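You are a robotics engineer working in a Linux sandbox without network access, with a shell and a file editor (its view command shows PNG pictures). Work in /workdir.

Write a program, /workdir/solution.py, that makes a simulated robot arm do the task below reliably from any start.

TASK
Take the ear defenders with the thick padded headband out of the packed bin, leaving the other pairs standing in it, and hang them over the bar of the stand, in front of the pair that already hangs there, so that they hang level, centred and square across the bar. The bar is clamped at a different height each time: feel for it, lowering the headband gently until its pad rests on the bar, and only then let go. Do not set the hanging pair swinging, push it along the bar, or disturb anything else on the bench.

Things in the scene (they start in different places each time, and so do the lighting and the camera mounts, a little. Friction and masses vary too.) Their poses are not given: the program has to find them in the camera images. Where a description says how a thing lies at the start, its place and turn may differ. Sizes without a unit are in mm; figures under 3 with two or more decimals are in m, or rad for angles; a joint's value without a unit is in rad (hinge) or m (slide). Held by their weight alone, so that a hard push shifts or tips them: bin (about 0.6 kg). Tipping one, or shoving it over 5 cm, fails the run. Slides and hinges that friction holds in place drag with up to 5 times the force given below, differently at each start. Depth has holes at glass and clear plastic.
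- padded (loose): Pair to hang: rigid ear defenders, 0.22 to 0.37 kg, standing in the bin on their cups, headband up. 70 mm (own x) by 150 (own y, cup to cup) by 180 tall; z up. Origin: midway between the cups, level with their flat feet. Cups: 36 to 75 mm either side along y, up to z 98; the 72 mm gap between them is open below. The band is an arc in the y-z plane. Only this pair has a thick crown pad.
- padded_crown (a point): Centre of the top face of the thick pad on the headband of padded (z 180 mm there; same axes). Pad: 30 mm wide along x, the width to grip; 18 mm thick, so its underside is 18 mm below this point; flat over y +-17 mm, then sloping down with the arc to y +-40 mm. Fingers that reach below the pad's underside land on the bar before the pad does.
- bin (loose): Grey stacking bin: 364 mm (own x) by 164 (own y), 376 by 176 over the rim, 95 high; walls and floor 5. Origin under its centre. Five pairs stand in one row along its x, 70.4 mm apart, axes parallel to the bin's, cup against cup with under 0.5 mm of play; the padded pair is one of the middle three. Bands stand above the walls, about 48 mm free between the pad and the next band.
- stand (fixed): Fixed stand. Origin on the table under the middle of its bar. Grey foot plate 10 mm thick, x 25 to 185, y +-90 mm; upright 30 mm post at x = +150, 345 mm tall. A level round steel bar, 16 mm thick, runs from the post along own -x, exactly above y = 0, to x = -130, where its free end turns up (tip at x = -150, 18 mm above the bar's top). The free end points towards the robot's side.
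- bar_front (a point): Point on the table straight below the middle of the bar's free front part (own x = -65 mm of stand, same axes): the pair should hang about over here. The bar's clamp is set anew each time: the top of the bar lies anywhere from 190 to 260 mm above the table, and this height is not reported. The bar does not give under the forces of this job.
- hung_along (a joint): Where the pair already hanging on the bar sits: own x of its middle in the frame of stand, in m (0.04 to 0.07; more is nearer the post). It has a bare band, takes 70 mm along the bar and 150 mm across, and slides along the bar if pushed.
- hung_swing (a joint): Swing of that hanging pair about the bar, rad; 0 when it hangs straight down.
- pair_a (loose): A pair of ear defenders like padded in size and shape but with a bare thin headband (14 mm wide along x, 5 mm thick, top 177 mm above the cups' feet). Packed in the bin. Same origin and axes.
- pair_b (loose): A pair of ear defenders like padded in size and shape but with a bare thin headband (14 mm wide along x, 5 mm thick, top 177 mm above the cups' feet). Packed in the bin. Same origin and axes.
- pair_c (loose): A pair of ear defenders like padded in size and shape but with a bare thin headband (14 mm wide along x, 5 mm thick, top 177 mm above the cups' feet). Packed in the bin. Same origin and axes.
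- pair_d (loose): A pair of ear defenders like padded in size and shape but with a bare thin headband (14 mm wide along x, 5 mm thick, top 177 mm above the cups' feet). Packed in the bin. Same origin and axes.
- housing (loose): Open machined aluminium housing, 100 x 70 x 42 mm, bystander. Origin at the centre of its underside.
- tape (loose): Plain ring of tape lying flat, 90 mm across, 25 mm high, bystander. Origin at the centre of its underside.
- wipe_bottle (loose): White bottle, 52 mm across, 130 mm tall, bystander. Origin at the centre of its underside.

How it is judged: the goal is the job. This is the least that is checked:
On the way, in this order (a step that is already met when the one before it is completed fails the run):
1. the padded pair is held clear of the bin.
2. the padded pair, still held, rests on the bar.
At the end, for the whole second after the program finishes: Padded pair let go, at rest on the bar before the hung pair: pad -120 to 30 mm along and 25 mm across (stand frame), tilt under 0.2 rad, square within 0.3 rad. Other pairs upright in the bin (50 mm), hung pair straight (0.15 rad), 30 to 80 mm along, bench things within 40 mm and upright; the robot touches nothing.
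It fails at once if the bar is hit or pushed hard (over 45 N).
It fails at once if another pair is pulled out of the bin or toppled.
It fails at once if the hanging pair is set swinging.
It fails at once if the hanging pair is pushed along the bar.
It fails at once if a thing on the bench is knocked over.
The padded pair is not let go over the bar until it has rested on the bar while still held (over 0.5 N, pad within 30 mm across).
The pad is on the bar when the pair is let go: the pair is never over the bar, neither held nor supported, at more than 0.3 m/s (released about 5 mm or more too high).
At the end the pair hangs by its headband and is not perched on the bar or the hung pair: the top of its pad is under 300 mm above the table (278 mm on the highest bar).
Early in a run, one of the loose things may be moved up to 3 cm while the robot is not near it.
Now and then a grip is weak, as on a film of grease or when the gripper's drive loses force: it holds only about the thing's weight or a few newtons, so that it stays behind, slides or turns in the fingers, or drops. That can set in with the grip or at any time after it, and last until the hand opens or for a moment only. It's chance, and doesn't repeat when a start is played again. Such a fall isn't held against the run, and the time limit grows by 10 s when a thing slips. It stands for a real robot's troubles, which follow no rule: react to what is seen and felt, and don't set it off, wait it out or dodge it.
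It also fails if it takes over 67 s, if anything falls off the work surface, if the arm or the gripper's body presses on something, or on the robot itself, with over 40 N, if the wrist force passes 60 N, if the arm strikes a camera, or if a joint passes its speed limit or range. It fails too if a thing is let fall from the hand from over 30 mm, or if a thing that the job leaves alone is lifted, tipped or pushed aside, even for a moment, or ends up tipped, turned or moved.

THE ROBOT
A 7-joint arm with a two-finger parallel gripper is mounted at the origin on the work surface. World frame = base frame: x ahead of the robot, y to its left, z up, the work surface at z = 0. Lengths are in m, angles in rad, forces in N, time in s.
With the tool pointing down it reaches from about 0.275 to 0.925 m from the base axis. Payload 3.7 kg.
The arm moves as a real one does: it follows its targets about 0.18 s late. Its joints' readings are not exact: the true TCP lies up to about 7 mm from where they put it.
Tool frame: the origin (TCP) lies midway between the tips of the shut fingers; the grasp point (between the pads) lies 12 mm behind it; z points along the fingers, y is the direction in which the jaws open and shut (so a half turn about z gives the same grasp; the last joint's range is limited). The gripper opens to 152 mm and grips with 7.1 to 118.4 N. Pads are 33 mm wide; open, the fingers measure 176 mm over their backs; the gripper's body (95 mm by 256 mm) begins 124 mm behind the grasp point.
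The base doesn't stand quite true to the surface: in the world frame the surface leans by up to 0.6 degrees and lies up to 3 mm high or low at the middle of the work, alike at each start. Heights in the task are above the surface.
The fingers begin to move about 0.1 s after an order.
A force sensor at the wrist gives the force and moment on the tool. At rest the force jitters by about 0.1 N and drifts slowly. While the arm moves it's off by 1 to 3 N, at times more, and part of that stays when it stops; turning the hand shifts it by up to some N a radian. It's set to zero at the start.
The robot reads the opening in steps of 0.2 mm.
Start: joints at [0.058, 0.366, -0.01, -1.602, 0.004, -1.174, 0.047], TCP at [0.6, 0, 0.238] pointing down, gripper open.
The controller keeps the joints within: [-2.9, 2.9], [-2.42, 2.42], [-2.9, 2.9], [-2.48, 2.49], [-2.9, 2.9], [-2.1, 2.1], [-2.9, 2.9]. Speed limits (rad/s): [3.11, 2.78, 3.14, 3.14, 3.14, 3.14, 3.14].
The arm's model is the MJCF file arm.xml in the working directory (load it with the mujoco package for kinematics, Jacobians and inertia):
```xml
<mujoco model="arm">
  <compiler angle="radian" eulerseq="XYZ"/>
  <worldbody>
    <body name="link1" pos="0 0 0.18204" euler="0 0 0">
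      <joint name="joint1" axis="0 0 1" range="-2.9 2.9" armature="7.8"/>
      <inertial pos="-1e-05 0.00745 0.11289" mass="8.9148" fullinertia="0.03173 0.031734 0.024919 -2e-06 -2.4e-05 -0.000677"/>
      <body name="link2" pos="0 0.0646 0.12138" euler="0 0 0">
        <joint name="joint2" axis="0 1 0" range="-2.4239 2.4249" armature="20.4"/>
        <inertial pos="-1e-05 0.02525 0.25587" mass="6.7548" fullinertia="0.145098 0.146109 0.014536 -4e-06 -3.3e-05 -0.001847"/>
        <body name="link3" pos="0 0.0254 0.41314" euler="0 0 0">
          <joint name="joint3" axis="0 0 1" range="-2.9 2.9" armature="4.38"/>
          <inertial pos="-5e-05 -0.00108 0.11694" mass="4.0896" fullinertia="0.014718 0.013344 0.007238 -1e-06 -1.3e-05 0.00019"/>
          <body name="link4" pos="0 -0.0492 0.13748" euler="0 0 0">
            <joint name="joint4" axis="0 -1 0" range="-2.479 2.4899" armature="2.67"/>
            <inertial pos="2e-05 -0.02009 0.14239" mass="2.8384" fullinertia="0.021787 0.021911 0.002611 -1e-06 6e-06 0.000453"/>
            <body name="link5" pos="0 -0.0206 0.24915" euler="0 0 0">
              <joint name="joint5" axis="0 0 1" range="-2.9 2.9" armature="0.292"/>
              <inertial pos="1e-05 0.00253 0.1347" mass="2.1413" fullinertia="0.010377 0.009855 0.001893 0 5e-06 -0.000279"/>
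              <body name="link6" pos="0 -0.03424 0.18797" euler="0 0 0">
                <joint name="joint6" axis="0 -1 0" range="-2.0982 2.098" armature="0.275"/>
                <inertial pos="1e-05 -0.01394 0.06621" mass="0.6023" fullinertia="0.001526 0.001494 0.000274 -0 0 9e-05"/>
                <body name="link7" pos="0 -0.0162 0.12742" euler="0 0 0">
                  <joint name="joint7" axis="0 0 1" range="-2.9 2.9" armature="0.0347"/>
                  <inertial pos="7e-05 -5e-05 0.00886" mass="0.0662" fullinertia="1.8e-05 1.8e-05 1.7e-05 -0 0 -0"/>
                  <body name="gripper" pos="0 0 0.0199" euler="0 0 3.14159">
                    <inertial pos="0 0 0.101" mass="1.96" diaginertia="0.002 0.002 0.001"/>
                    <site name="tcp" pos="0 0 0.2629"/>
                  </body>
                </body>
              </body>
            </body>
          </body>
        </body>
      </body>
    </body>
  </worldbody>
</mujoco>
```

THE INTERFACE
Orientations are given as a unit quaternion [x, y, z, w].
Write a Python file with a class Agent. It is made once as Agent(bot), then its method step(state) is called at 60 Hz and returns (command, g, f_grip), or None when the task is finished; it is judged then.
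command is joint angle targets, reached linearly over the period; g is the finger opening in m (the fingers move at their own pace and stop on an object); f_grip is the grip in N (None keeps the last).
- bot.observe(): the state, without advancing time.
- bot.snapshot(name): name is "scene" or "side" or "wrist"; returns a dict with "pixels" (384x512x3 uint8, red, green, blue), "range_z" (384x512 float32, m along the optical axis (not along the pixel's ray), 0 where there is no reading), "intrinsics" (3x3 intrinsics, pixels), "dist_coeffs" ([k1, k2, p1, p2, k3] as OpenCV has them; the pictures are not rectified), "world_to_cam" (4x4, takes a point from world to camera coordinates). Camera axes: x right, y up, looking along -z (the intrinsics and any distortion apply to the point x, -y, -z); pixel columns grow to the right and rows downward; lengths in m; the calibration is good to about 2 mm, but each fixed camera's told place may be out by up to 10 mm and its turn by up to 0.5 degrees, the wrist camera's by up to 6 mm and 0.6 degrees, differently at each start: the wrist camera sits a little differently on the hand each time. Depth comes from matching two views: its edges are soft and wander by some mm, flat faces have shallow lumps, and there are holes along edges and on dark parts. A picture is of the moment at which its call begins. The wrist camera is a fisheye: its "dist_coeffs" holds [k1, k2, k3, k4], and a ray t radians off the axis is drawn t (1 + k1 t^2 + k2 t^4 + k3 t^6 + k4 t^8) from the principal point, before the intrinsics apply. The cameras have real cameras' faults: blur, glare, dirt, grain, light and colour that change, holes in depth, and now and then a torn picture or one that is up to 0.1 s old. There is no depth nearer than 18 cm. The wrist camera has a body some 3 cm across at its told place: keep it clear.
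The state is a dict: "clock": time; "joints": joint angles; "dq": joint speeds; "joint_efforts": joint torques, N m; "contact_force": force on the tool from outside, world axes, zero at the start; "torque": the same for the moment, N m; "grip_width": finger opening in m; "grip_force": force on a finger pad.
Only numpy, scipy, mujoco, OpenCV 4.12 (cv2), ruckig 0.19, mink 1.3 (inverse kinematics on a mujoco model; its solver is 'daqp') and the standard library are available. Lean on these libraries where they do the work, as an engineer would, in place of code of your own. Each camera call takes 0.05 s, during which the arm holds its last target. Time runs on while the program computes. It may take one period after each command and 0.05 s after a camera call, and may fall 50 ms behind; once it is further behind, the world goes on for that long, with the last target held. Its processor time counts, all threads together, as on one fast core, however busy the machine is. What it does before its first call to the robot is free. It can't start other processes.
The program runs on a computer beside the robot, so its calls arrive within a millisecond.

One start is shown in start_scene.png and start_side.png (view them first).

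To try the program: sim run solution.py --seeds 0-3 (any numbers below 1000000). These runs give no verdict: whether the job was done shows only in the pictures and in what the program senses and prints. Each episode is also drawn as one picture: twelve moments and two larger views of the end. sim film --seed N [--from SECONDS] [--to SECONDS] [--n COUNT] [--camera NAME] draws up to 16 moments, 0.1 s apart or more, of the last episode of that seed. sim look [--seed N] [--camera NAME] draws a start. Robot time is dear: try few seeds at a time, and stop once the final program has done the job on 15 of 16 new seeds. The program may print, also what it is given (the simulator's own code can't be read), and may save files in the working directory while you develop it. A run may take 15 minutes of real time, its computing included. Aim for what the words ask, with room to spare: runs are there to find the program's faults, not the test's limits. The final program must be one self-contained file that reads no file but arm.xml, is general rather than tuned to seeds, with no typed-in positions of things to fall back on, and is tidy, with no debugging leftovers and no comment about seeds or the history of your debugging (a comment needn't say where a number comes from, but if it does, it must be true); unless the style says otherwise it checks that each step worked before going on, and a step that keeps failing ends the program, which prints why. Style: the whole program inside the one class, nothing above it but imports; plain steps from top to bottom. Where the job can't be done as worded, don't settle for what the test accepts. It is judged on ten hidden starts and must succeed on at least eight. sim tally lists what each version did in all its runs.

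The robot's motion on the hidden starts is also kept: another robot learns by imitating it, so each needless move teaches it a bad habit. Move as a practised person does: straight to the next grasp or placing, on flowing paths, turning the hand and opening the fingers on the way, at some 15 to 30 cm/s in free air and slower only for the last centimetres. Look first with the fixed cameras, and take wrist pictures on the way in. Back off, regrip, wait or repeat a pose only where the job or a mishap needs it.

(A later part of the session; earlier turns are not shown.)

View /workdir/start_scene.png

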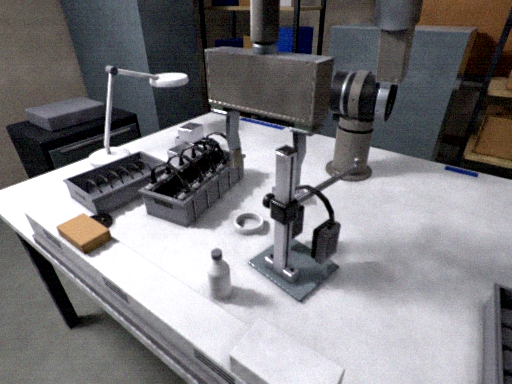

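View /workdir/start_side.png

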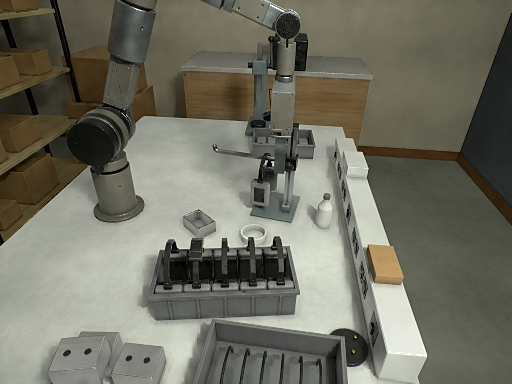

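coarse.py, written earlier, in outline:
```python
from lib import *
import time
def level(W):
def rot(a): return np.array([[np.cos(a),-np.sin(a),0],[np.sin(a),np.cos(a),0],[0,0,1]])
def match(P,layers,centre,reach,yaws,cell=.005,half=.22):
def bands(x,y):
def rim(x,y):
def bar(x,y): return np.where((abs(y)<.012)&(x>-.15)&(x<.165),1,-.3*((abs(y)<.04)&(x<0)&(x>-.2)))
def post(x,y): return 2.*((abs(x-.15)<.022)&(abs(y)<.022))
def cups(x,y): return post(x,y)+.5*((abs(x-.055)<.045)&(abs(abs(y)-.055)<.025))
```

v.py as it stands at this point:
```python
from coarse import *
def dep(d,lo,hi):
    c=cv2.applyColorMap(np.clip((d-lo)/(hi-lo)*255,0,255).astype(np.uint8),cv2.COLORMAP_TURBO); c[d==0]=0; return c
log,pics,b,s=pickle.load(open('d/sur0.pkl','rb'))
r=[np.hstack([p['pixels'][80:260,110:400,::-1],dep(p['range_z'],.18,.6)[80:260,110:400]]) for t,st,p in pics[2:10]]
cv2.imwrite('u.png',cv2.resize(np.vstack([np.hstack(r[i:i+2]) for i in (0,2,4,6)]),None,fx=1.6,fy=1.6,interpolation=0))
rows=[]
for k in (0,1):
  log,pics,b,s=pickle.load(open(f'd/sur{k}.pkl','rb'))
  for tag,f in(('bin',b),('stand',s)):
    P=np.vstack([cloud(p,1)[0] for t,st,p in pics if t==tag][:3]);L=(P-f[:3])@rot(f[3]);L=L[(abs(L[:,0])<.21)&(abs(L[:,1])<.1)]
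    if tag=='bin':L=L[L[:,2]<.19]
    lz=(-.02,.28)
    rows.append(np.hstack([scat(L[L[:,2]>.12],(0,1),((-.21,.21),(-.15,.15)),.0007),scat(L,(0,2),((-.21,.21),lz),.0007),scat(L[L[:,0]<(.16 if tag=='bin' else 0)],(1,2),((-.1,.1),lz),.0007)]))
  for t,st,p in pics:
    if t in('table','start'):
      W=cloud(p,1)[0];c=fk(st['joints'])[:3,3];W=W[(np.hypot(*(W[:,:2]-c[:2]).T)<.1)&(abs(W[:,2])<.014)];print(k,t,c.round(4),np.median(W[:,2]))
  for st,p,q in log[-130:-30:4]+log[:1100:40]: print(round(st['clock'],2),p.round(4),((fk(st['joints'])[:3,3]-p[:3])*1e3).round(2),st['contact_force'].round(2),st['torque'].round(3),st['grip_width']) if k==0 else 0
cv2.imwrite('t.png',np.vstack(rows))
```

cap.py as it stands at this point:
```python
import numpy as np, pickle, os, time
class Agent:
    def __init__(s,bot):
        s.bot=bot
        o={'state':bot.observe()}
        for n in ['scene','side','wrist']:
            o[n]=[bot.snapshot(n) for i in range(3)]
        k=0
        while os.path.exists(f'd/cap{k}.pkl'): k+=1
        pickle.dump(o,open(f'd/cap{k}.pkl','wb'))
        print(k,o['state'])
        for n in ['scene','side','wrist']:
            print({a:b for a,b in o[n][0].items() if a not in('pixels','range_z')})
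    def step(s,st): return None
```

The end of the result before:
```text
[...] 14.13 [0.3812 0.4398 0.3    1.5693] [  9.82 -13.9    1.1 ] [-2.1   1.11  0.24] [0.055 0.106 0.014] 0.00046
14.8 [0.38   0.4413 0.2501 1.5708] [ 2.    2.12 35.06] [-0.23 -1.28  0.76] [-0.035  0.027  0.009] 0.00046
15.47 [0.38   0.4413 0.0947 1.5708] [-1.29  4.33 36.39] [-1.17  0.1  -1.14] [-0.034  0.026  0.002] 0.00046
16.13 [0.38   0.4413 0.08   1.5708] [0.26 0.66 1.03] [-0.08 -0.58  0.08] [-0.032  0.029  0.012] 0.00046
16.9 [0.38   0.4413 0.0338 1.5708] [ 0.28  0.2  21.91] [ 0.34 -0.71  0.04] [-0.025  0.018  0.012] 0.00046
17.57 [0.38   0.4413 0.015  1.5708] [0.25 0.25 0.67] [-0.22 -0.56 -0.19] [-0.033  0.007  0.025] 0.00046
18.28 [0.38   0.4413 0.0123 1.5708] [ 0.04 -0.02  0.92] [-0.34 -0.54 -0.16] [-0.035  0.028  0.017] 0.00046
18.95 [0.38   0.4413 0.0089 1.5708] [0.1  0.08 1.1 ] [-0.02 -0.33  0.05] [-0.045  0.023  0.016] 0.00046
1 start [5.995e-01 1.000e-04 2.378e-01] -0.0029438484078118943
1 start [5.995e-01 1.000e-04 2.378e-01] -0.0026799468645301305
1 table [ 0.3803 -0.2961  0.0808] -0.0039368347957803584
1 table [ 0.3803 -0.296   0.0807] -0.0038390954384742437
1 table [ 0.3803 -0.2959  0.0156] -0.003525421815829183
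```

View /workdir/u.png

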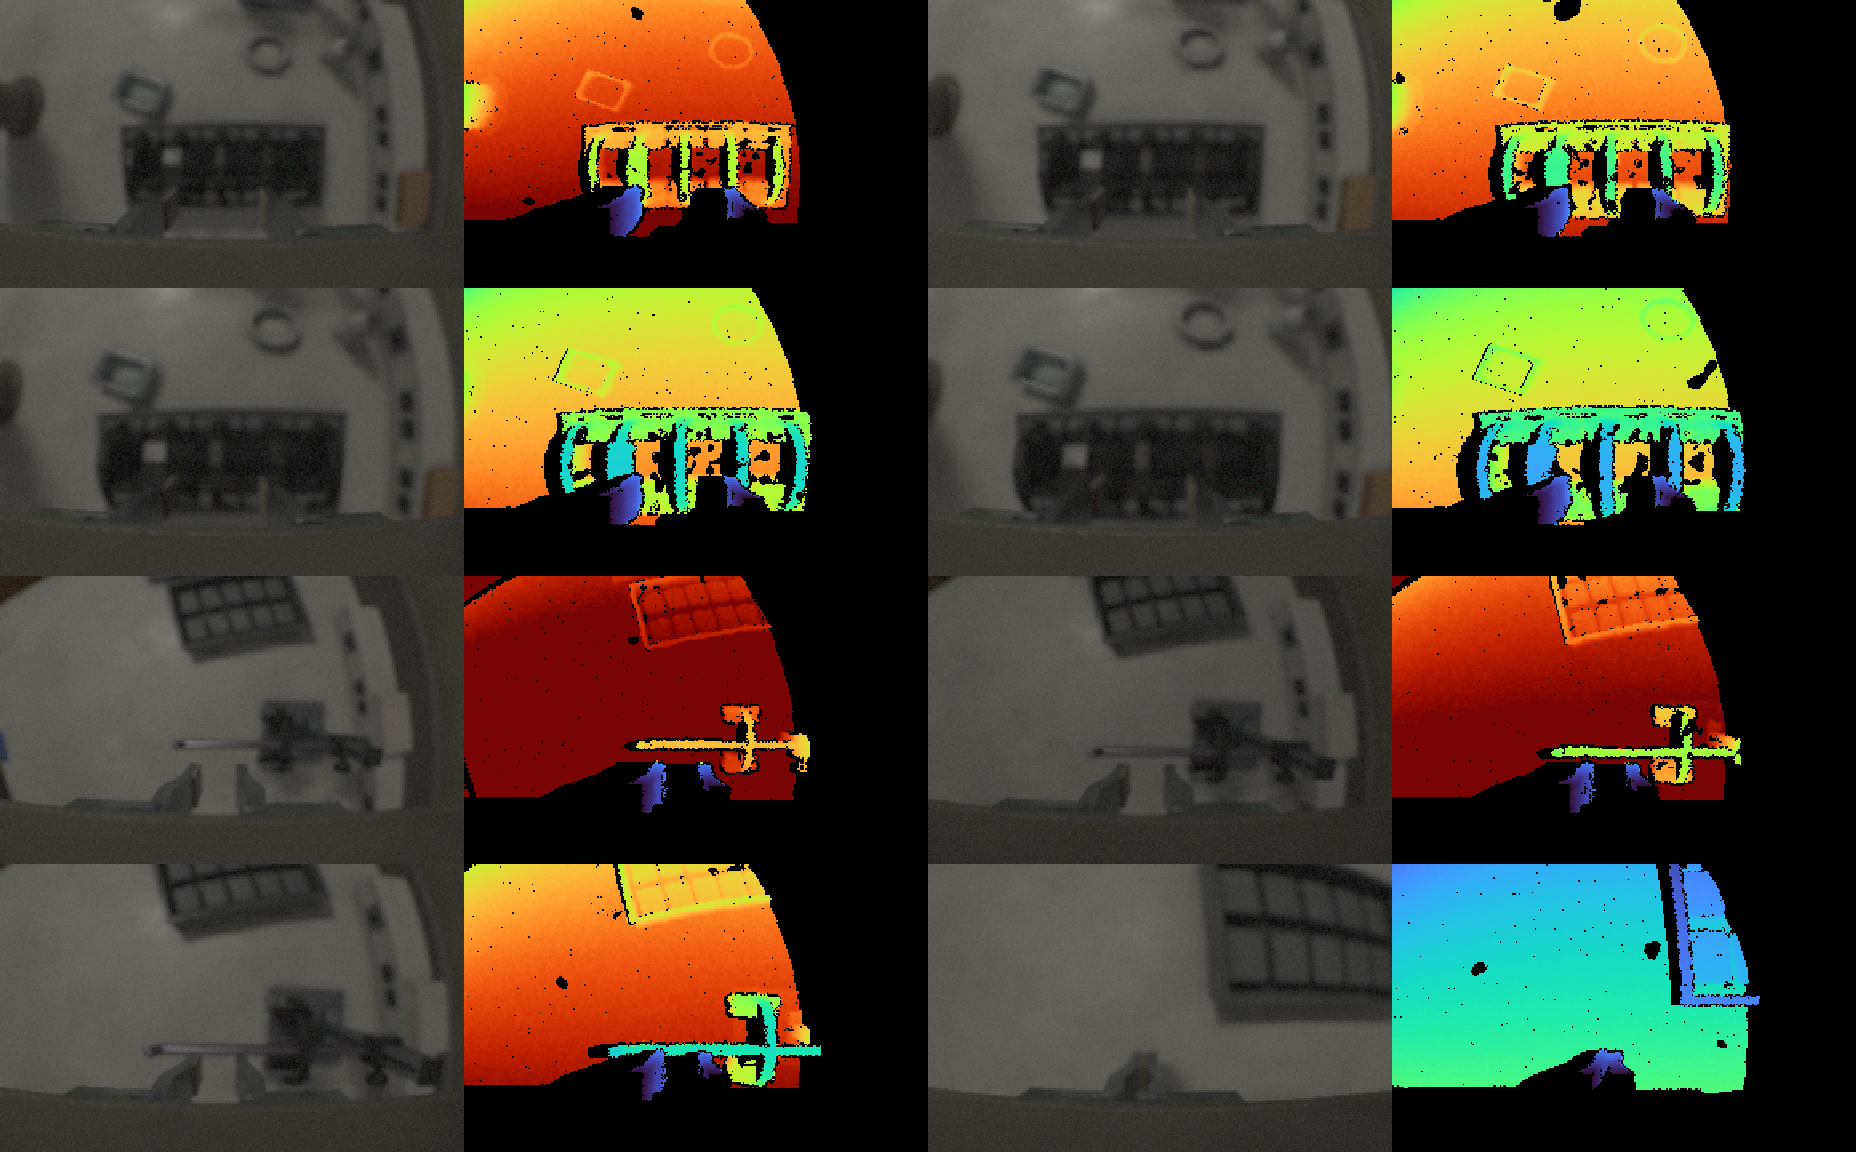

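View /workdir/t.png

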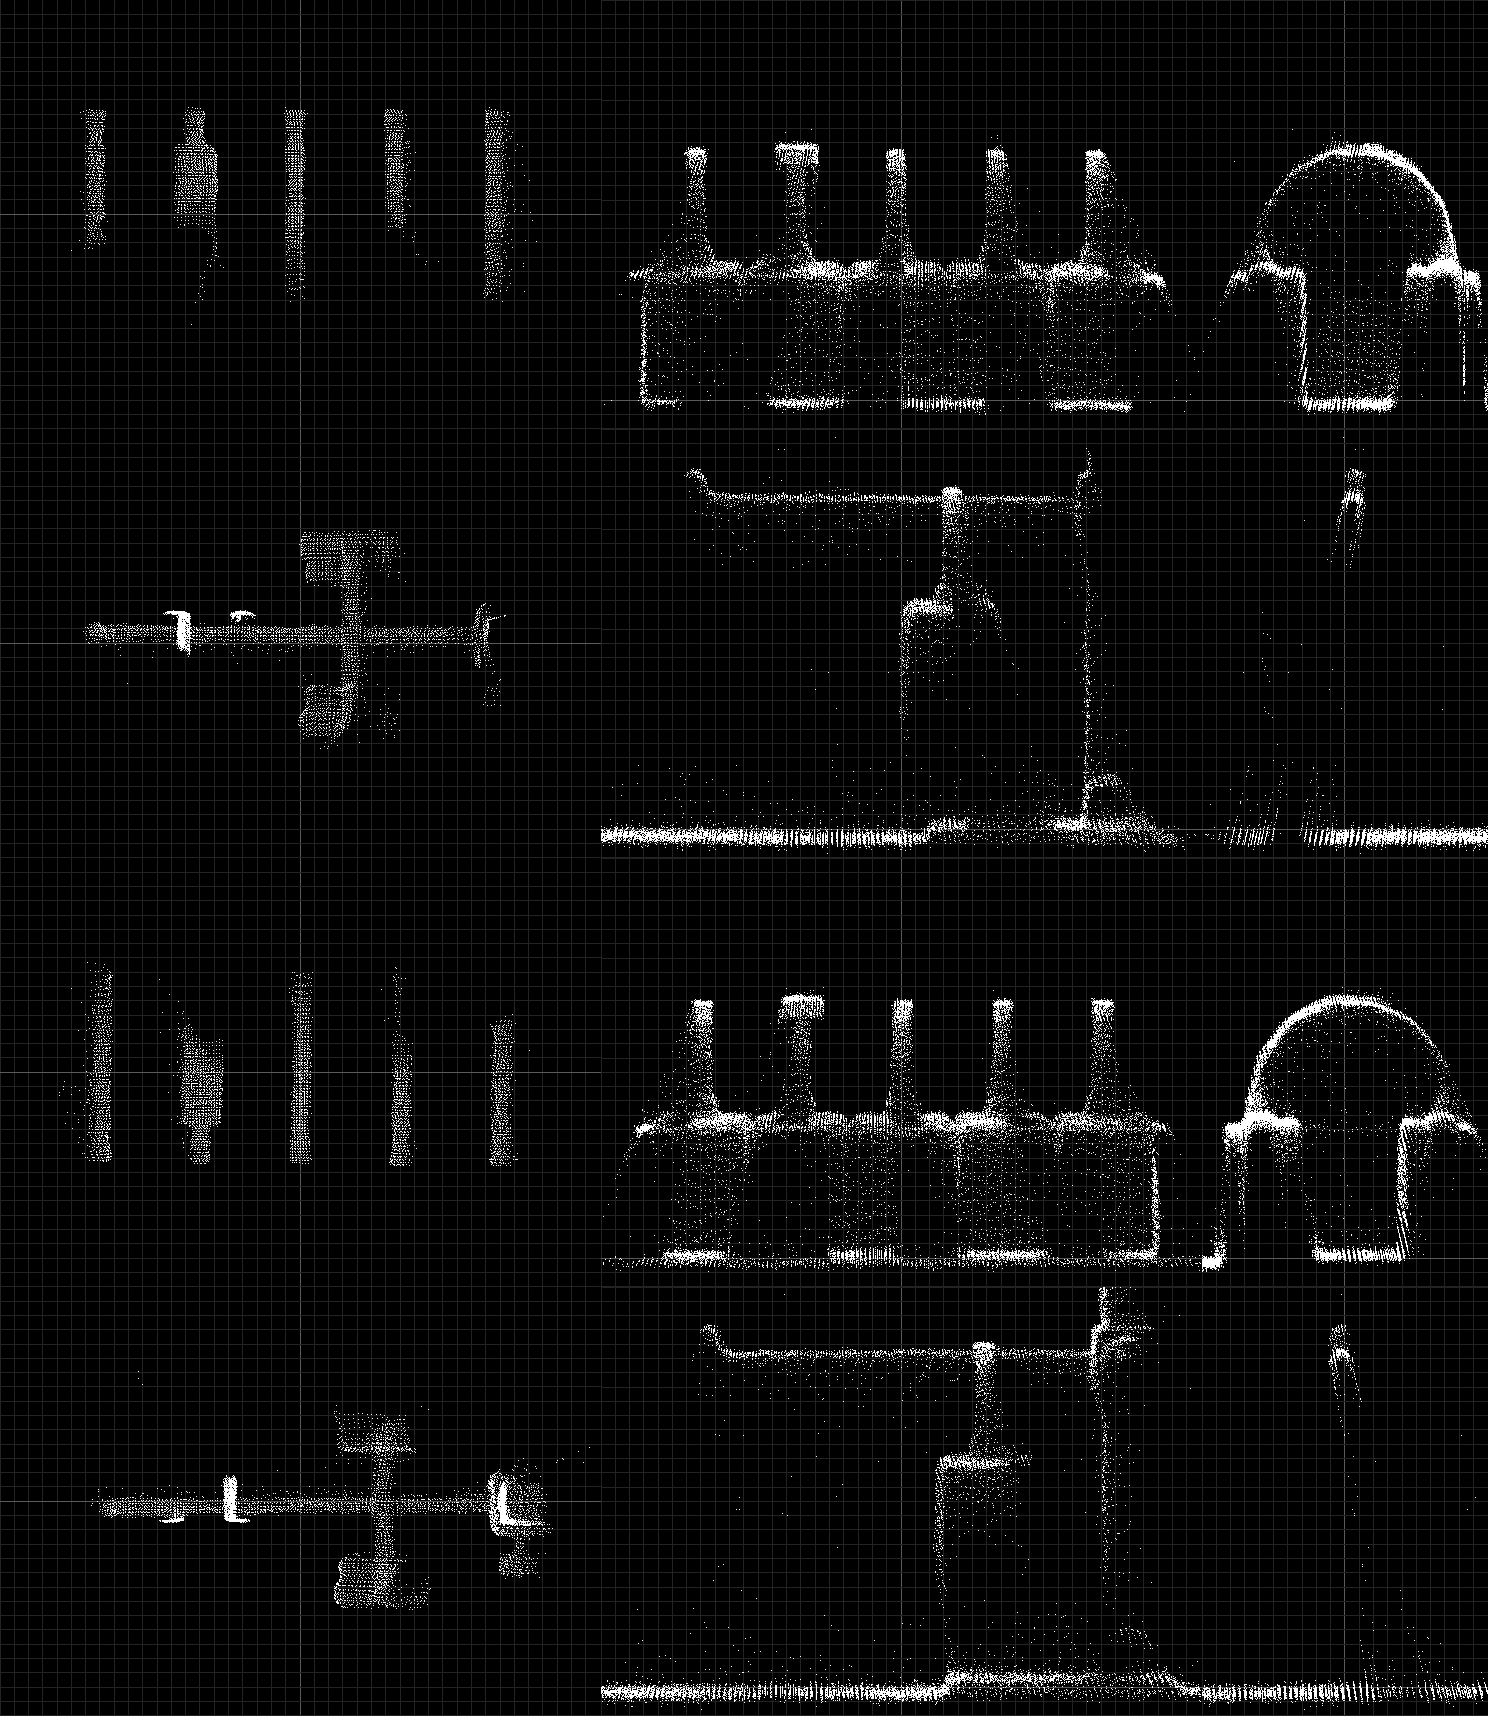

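```bash
cd /workdir; cat > v.py <<'E'
from coarse import *
for k in(0,1):
  log,pics,b,s=pickle.load(open(f'd/sur{k}.pkl','rb'))
  for st,p,q in log[-92:-66]+log[-54:-36]: print(round(st['clock'],3),round(p[2]*1e3,2),round(fk(st['joints'])[2,3]*1e3,3),st['contact_force'].round(2),st['joint_efforts'][[1,3]].round(1))
  print([ (round(st['clock'],2),st['grip_width']) for st,p,q in log[:60:4]])
  print(np.std([st['contact_force'] for st,p,q in log[-250:-100]],0))
E
python v.py
```

```text
21.683 -4.75 -3.638 [ 0.15 -0.66  0.48] [-19.5   1.3]
21.7 -4.83 -3.728 [ 0.17 -0.77  0.23] [-19.5   1.3]
21.717 -4.92 -3.816 [ 0.1  -0.61  0.28] [-19.5   1.3]
21.733 -5.0 -3.897 [ 0.16 -0.48  0.23] [-19.5   1.3]
21.75 -5.08 -3.973 [ 0.29 -0.82  0.4 ] [-19.5   1.3]
21.767 -5.17 -4.059 [ 0.18 -0.73  0.43] [-19.5   1.3]
21.783 -5.25 -4.141 [ 0.25 -0.41  0.41] [-19.5   1.3]
21.8 -5.33 -4.226 [ 0.51 -0.38  0.37] [-19.5   1.3]
21.817 -5.33 -4.29 [-0.61 -1.01  6.22] [-19.4   1.2]
21.833 -5.33 -4.305 [-1.   -1.34 10.25] [-18.    0.9]
21.85 -5.33 -4.323 [-1.85 -1.65 14.61] [-16.    0.8]
21.867 -5.33 -4.321 [-1.91 -1.8  15.01] [-14.4   0.7]
21.883 -5.33 -4.327 [-2.04 -1.99 15.51] [-13.6   0.7]
21.9 -5.33 -4.323 [-2.08 -2.1  15.36] [-13.2   0.6]
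21.917 -5.33 -4.322 [-2.19 -2.16 15.43] [-12.9   0.6]
21.933 -5.33 -4.324 [-2.26 -2.1  15.54] [-12.6   0.6]
21.95 -5.33 -4.326 [-2.28 -2.23 15.38] [-12.4   0.5]
21.967 -5.33 -4.328 [-2.34 -2.26 15.48] [-12.3   0.5]
21.983 -5.33 -4.325 [-2.27 -2.22 15.33] [-12.2   0.5]
22.0 -5.33 -4.323 [-2.37 -2.25 15.51] [-12.1   0.5]
22.017 -5.33 -4.328 [-2.31 -2.1  15.49] [-12.    0.5]
22.033 -5.33 -4.318 [-2.53 -2.06 15.61] [-11.9   0.5]
22.05 -5.33 -4.33 [-2.23 -2.07 15.56] [-11.9   0.4]
22.067 -5.33 -4.325 [-2.59 -2.12 15.5 ] [-11.9   0.4]
22.083 -5.33 -4.319 [-2.39 -2.07 15.25] [-11.8   0.4]
22.1 -5.33 -4.323 [-2.36 -2.13 15.49] [-11.8   0.4]
22.317 -5.32 -4.323 [-2.68 -2.05 15.6 ] [-11.7   0.4]
22.333 -5.24 -4.319 [-2.56 -2.02 15.57] [-11.7   0.4]
22.35 -5.03 -4.326 [-2.39 -2.08 15.44] [-11.7   0.4]
22.367 -4.65 -4.32 [-2.56 -2.22 15.56] [-11.7   0.4]
22.383 -4.08 -4.321 [-2.55 -2.1  15.47] [-11.9   0.4]
22.4 -3.29 -4.326 [-2.69 -2.12 15.57] [-12.5   0.4]
22.417 -2.27 -4.32 [-2.5  -2.19 15.54] [-13.7   0.5]
22.433 -1.03 -4.326 [-2.63 -2.   15.67] [-15.9   0.7]
22.45 0.43 -4.328 [-2.54 -2.   15.47] [-19.3   1. ]
22.467 2.08 -4.325 [-2.49 -2.04 15.45] [-24.3   1.3]
22.483 3.91 -4.32 [-2.52 -2.06 15.52] [-30.8   1.8]
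22.5 5.88 -4.326 [-2.57 -2.12 15.69] [-39.2   2.5]
22.517 7.97 -4.327 [-2.51 -2.24 15.45] [-49.3   3.4]
22.533 10.13 -4.323 [-2.6  -2.01 15.58] [-61.3   4.4]
22.55 12.33 -4.325 [-2.63 -2.08 15.53] [-75.    5.6]
22.567 14.54 -4.326 [-2.48 -1.96 15.4 ] [-90.2   7. ]
22.583 16.7 -4.301 [-0.91  0.95 10.59] [-102.9    8.6]
22.6 18.78 -4.213 [1.53 4.05 0.39] [-112.3   10.3]
[(0.0, 0.15249000000000001), (0.52, 0.15249000000000001), (0.58, 0.14996), (0.65, 0.13846), (0.72, 0.12443), (0.78, 0.10948000000000001), (0.85, 0.09453), (0.92, 0.08096), (0.98, 0.07636), (1.05, 0.07544000000000001), (1.12, 0.07498), (1.18, 0.07498), (1.25, 0.07498), (1.32, 0.07498), (1.38, 0.07498)]
[0.20551337 0.1926374  0.17777086]
22.067 -6.17 -5.051 [ 0.72 -0.58  0.35] [-16.6  -0.8]
22.083 -6.25 -5.135 [ 0.58 -0.66  0.27] [-16.6  -0.8]
22.1 -6.33 -5.223 [ 0.46 -0.65  0.44] [-16.6  -0.8]
22.117 -6.42 -5.305 [ 0.67 -0.71  0.14] [-16.6  -0.8]
22.133 -6.5 -5.392 [ 0.5  -0.62  0.05] [-16.6  -0.8]
22.15 -6.58 -5.47 [ 0.37 -0.45 -0.2 ] [-16.6  -0.8]
22.167 -6.67 -5.554 [ 0.41 -0.48 -0.1 ] [-16.6  -0.8]
22.183 -6.75 -5.636 [ 0.49 -0.36  1.34] [-16.6  -0.8]
22.2 -6.75 -5.677 [0.29 0.3  8.42] [-16.1  -1.2]
22.217 -6.75 -5.7 [ 0.52  0.85 13.35] [-14.4  -1.3]
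22.233 -6.75 -5.711 [ 0.43  1.56 16.92] [-12.8  -1.4]
22.25 -6.75 -5.712 [ 0.41  1.58 17.56] [-11.2  -1.5]
22.267 -6.75 -5.717 [ 0.4   1.84 18.4 ] [-10.5  -1.5]
22.283 -6.75 -5.715 [ 0.37  1.8  18.41] [-10.1  -1.6]
22.3 -6.75 -5.721 [ 0.2   2.06 18.87] [-9.8 -1.6]
22.317 -6.75 -5.721 [ 0.16  2.12 19.28] [-9.5 -1.7]
22.333 -6.75 -5.718 [ 0.16  2.19 19.56] [-9.4 -1.7]
22.35 -6.75 -5.717 [ 0.05  2.37 19.73] [-9.2 -1.7]
22.367 -6.75 -5.725 [ 0.06  2.46 20.12] [-9.1 -1.8]
22.383 -6.75 -5.722 [2.000e-02 2.200e+00 2.023e+01] [-9.  -1.8]
22.4 -6.75 -5.723 [-0.12  2.33 20.35] [-8.9 -1.8]
22.417 -6.75 -5.725 [-0.09  2.31 20.57] [-8.9 -1.8]
22.433 -6.75 -5.72 [2.000e-02 2.480e+00 2.076e+01] [-8.8 -1.8]
22.45 -6.75 -5.722 [-0.12  2.37 20.69] [-8.8 -1.8]
22.467 -6.75 -5.723 [-0.25  2.36 20.58] [-8.8 -1.8]
22.483 -6.75 -5.727 [-0.15  2.26 20.94] [-8.8 -1.8]
22.7 -6.74 -5.726 [-0.3   2.49 21.  ] [-8.7 -1.9]
22.717 -6.65 -5.728 [-0.29  2.36 21.19] [-8.7 -1.9]
22.733 -6.44 -5.725 [-0.39  2.62 21.08] [-8.7 -1.9]
22.75 -6.04 -5.726 [-0.19  2.47 20.97] [-8.7 -1.9]
22.767 -5.45 -5.726 [-0.29  2.38 21.14] [-8.9 -1.9]
22.783 -4.62 -5.725 [-0.19  2.37 20.95] [-9.4 -1.8]
22.8 -3.56 -5.728 [-0.26  2.48 21.02] [-10.7  -1.7]
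22.817 -2.27 -5.725 [-0.14  2.58 20.85] [-13.   -1.5]
22.833 -0.76 -5.723 [-0.17  2.49 21.25] [-16.5  -1.2]
22.85 0.96 -5.726 [-0.18  2.5  21.07] [-21.6  -0.8]
22.867 2.86 -5.726 [-1.000e-02  2.540e+00  2.113e+01] [-28.3  -0.1]
22.883 4.92 -5.72 [-0.27  2.41 20.97] [-36.9   0.7]
22.9 7.09 -5.727 [-0.27  2.35 21.03] [-47.4   1.7]
22.917 9.33 -5.723 [-0.24  2.39 21.07] [-59.8   2.9]
22.933 11.63 -5.728 [-0.28  2.52 21.04] [-74.    4.3]
22.95 13.92 -5.719 [1.000e-02 1.140e+00 1.945e+01] [-89.9   5.9]
22.967 16.16 -5.696 [ 1.06 -3.28 12.53] [-101.3    7.7]
22.983 18.33 -5.61 [ 1.48 -5.8  -0.06] [-110.5    9.7]
[(0.0, 0.15249000000000001), (0.62, 0.15249000000000001), (0.68, 0.14996), (0.75, 0.13846), (0.82, 0.12443), (0.88, 0.10948000000000001), (0.95, 0.09453), (1.02, 0.08096), (1.08, 0.07636), (1.15, 0.07544000000000001), (1.22, 0.07498), (1.28, 0.07498), (1.35, 0.07498), (1.42, 0.07498), (1.48, 0.07498)]
[0.16956015 0.19206214 0.17043724]
```

```bash
cd /workdir; cat > v.py <<'E'
from coarse import *
from scipy.optimize import least_squares
for k in range(8):
  o=pickle.load(open(f'd/cap{k}.pkl','rb'));T=fk(o['state']['joints']);w=o['state']['grip_width']/2
  out=[]
  for s in o['wrist']:
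    P=to(T,cloud(s,1)[0]);r=[]
    for sd in(-1,1):
      x,y,h=P[:,0],sd*P[:,1]-w,-P[:,2];f=(abs(x)<.028)&(abs(y)<.016)&(h>.012)&(h<.06)
      x,y,h=x[f],y[f],h[f]
      face=np.median(y[(h<.035)&(abs(x)<.008)])
      st=np.median(h[(abs(y-face-.0016)<.0007)&(h>.036)&(abs(x)<.009)])
      e=np.percentile(x[(abs(y-face)<.008)&(h<st)],95)
      r.append([face,st,e])
    r=np.array(r)*1e3;out.append(np.r_[(r[1,0]-r[0,0])/2,r[:,0].mean(),r[:,1],r[:,2]].round(1))
  print(k,*out)
for k in (0,1):
  log,pics,b,s=pickle.load(open(f'd/sur{k}.pkl','rb'))
  P=np.vstack([cloud(p,1)[0] for t,st,p in pics if t=='bin'][1:]);L=(P-b[:3])@rot(b[3])
  L=L[(abs(L[:,0])<.16)&(abs(L[:,1])<.095)&(L[:,2]>.11)&(L[:,2]<.19)]
  pad=abs(L[:,0]+.072)<.03
  def res(p,L): return (np.hypot((L[:,1]-p[0])/p[2],(L[:,2]-p[1])/p[3])-1)*.075
  r=least_squares(res,[0,.1,.07,.075],args=(L[~pad],),loss='cauchy',f_scale=.001).x;print(r)
  for nm,Q in(('bare',L[~pad]),('pad',L[pad])):
    a=np.degrees(np.arctan2(abs(Q[:,1]-r[0]),Q[:,2]-r[1]-r[3]+.079));R=np.hypot(Q[:,1]-r[0],Q[:,2]-r[1]-r[3]+.079)
    print(nm,[(i,round(np.median(R[abs(a-i)<3])*1e3,1)) for i in range(3,75,6)])
E
python v.py | sed 's/np.float64//g'
```

```text
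0 [ 2.1 -0.1 48.3 47.4 11.8 13.8] [ 1.8 -0.2 48.9 47.8 11.9 13.6] [ 2.1 -0.2 48.2 46.8 12.2 13.9]
1 [ 1.9 -0.4 46.3 46.5 12.7 12.4] [ 1.8 -0.4 45.4 46.8 12.6 12.7] [ 2.3 -0.7 44.4 47.6 12.8 12.6]
2 [-0.  -0.4 47.7 45.9 15.8 16.2] [ 0.3 -0.2 48.3 46.9 16.2 15.8] [ 0.2 -0.2 49.4 46.8 16.1 15.8]
3 [-0.  -0.2 41.6 40.4 17.4 18.1] [ 0.5  0.2 40.9 41.5 17.3 17.9] [ 0.2  0.1 42.1 41.1 17.1 18. ]
4 [-4.3  0.1 48.5 45.1 13.1 14. ] [-4.1  0.  47.  45.3 13.3 13.6] [-4.1  0.2 48.5 45.3 13.2 13.7]
5 [-1.2 -0.6 46.8 47.3 15.4 16.5] [-0.9 -0.5 46.7 47.8 15.  16.8] [-0.9 -0.8 44.6 47.7 15.4 16.6]
6 [ 2.3 -0.4 48.1 51.2 14.8 16.6] [ 2.4 -0.3 49.6 50.1 15.3 16.4] [ 2.3 -0.4 49.8 50.6 15.5 16.2]
7 [ 2.1 -0.6 44.1 44.1 21.6 20.6] [ 2.1 -0.1 44.1 46.  21.8 20.5] [ 1.9 -0.4 44.1 46.2 21.8 20.8]
[ 7.44673513e-03 -1.65953709e+03  8.74256150e+00  1.65971217e+03]
bare [(3, (77.3)), (9, (78.1)), (15, (77.7)), (21, (76.3)), (27, (76.1)), (33, (76.3)), (39, (74.9)), (45, (73.8)), (51, (73.3)), (57, (72.9)), (63, (71.2)), (69, (69.7))]
pad [(3, (80.9)), (9, (82.2)), (15, (81.4)), (21, (80.3)), (27, (79.9)), (33, (78.5)), (39, (75.9)), (45, (74.7)), (51, (74.1)), (57, (73.7)), (63, (72.1)), (69, (70.7))]
[ 2.63900694e-03 -1.65953866e+03  8.42730497e+00  1.65971988e+03]
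bare [(3, (76.6)), (9, (77.5)), (15, (77.0)), (21, (76.2)), (27, (75.9)), (33, (76.2)), (39, (75.1)), (45, (73.7)), (51, (72.9)), (57, (72.4)), (63, (71.0)), (69, (69.1))]
pad [(3, (79.8)), (9, (80.4)), (15, (79.3)), (21, (78.0)), (27, (77.8)), (33, (76.6)), (39, (73.9)), (45, (72.8)), (51, (71.8)), (57, (71.4)), (63, (70.7)), (69, (69.6))]
```

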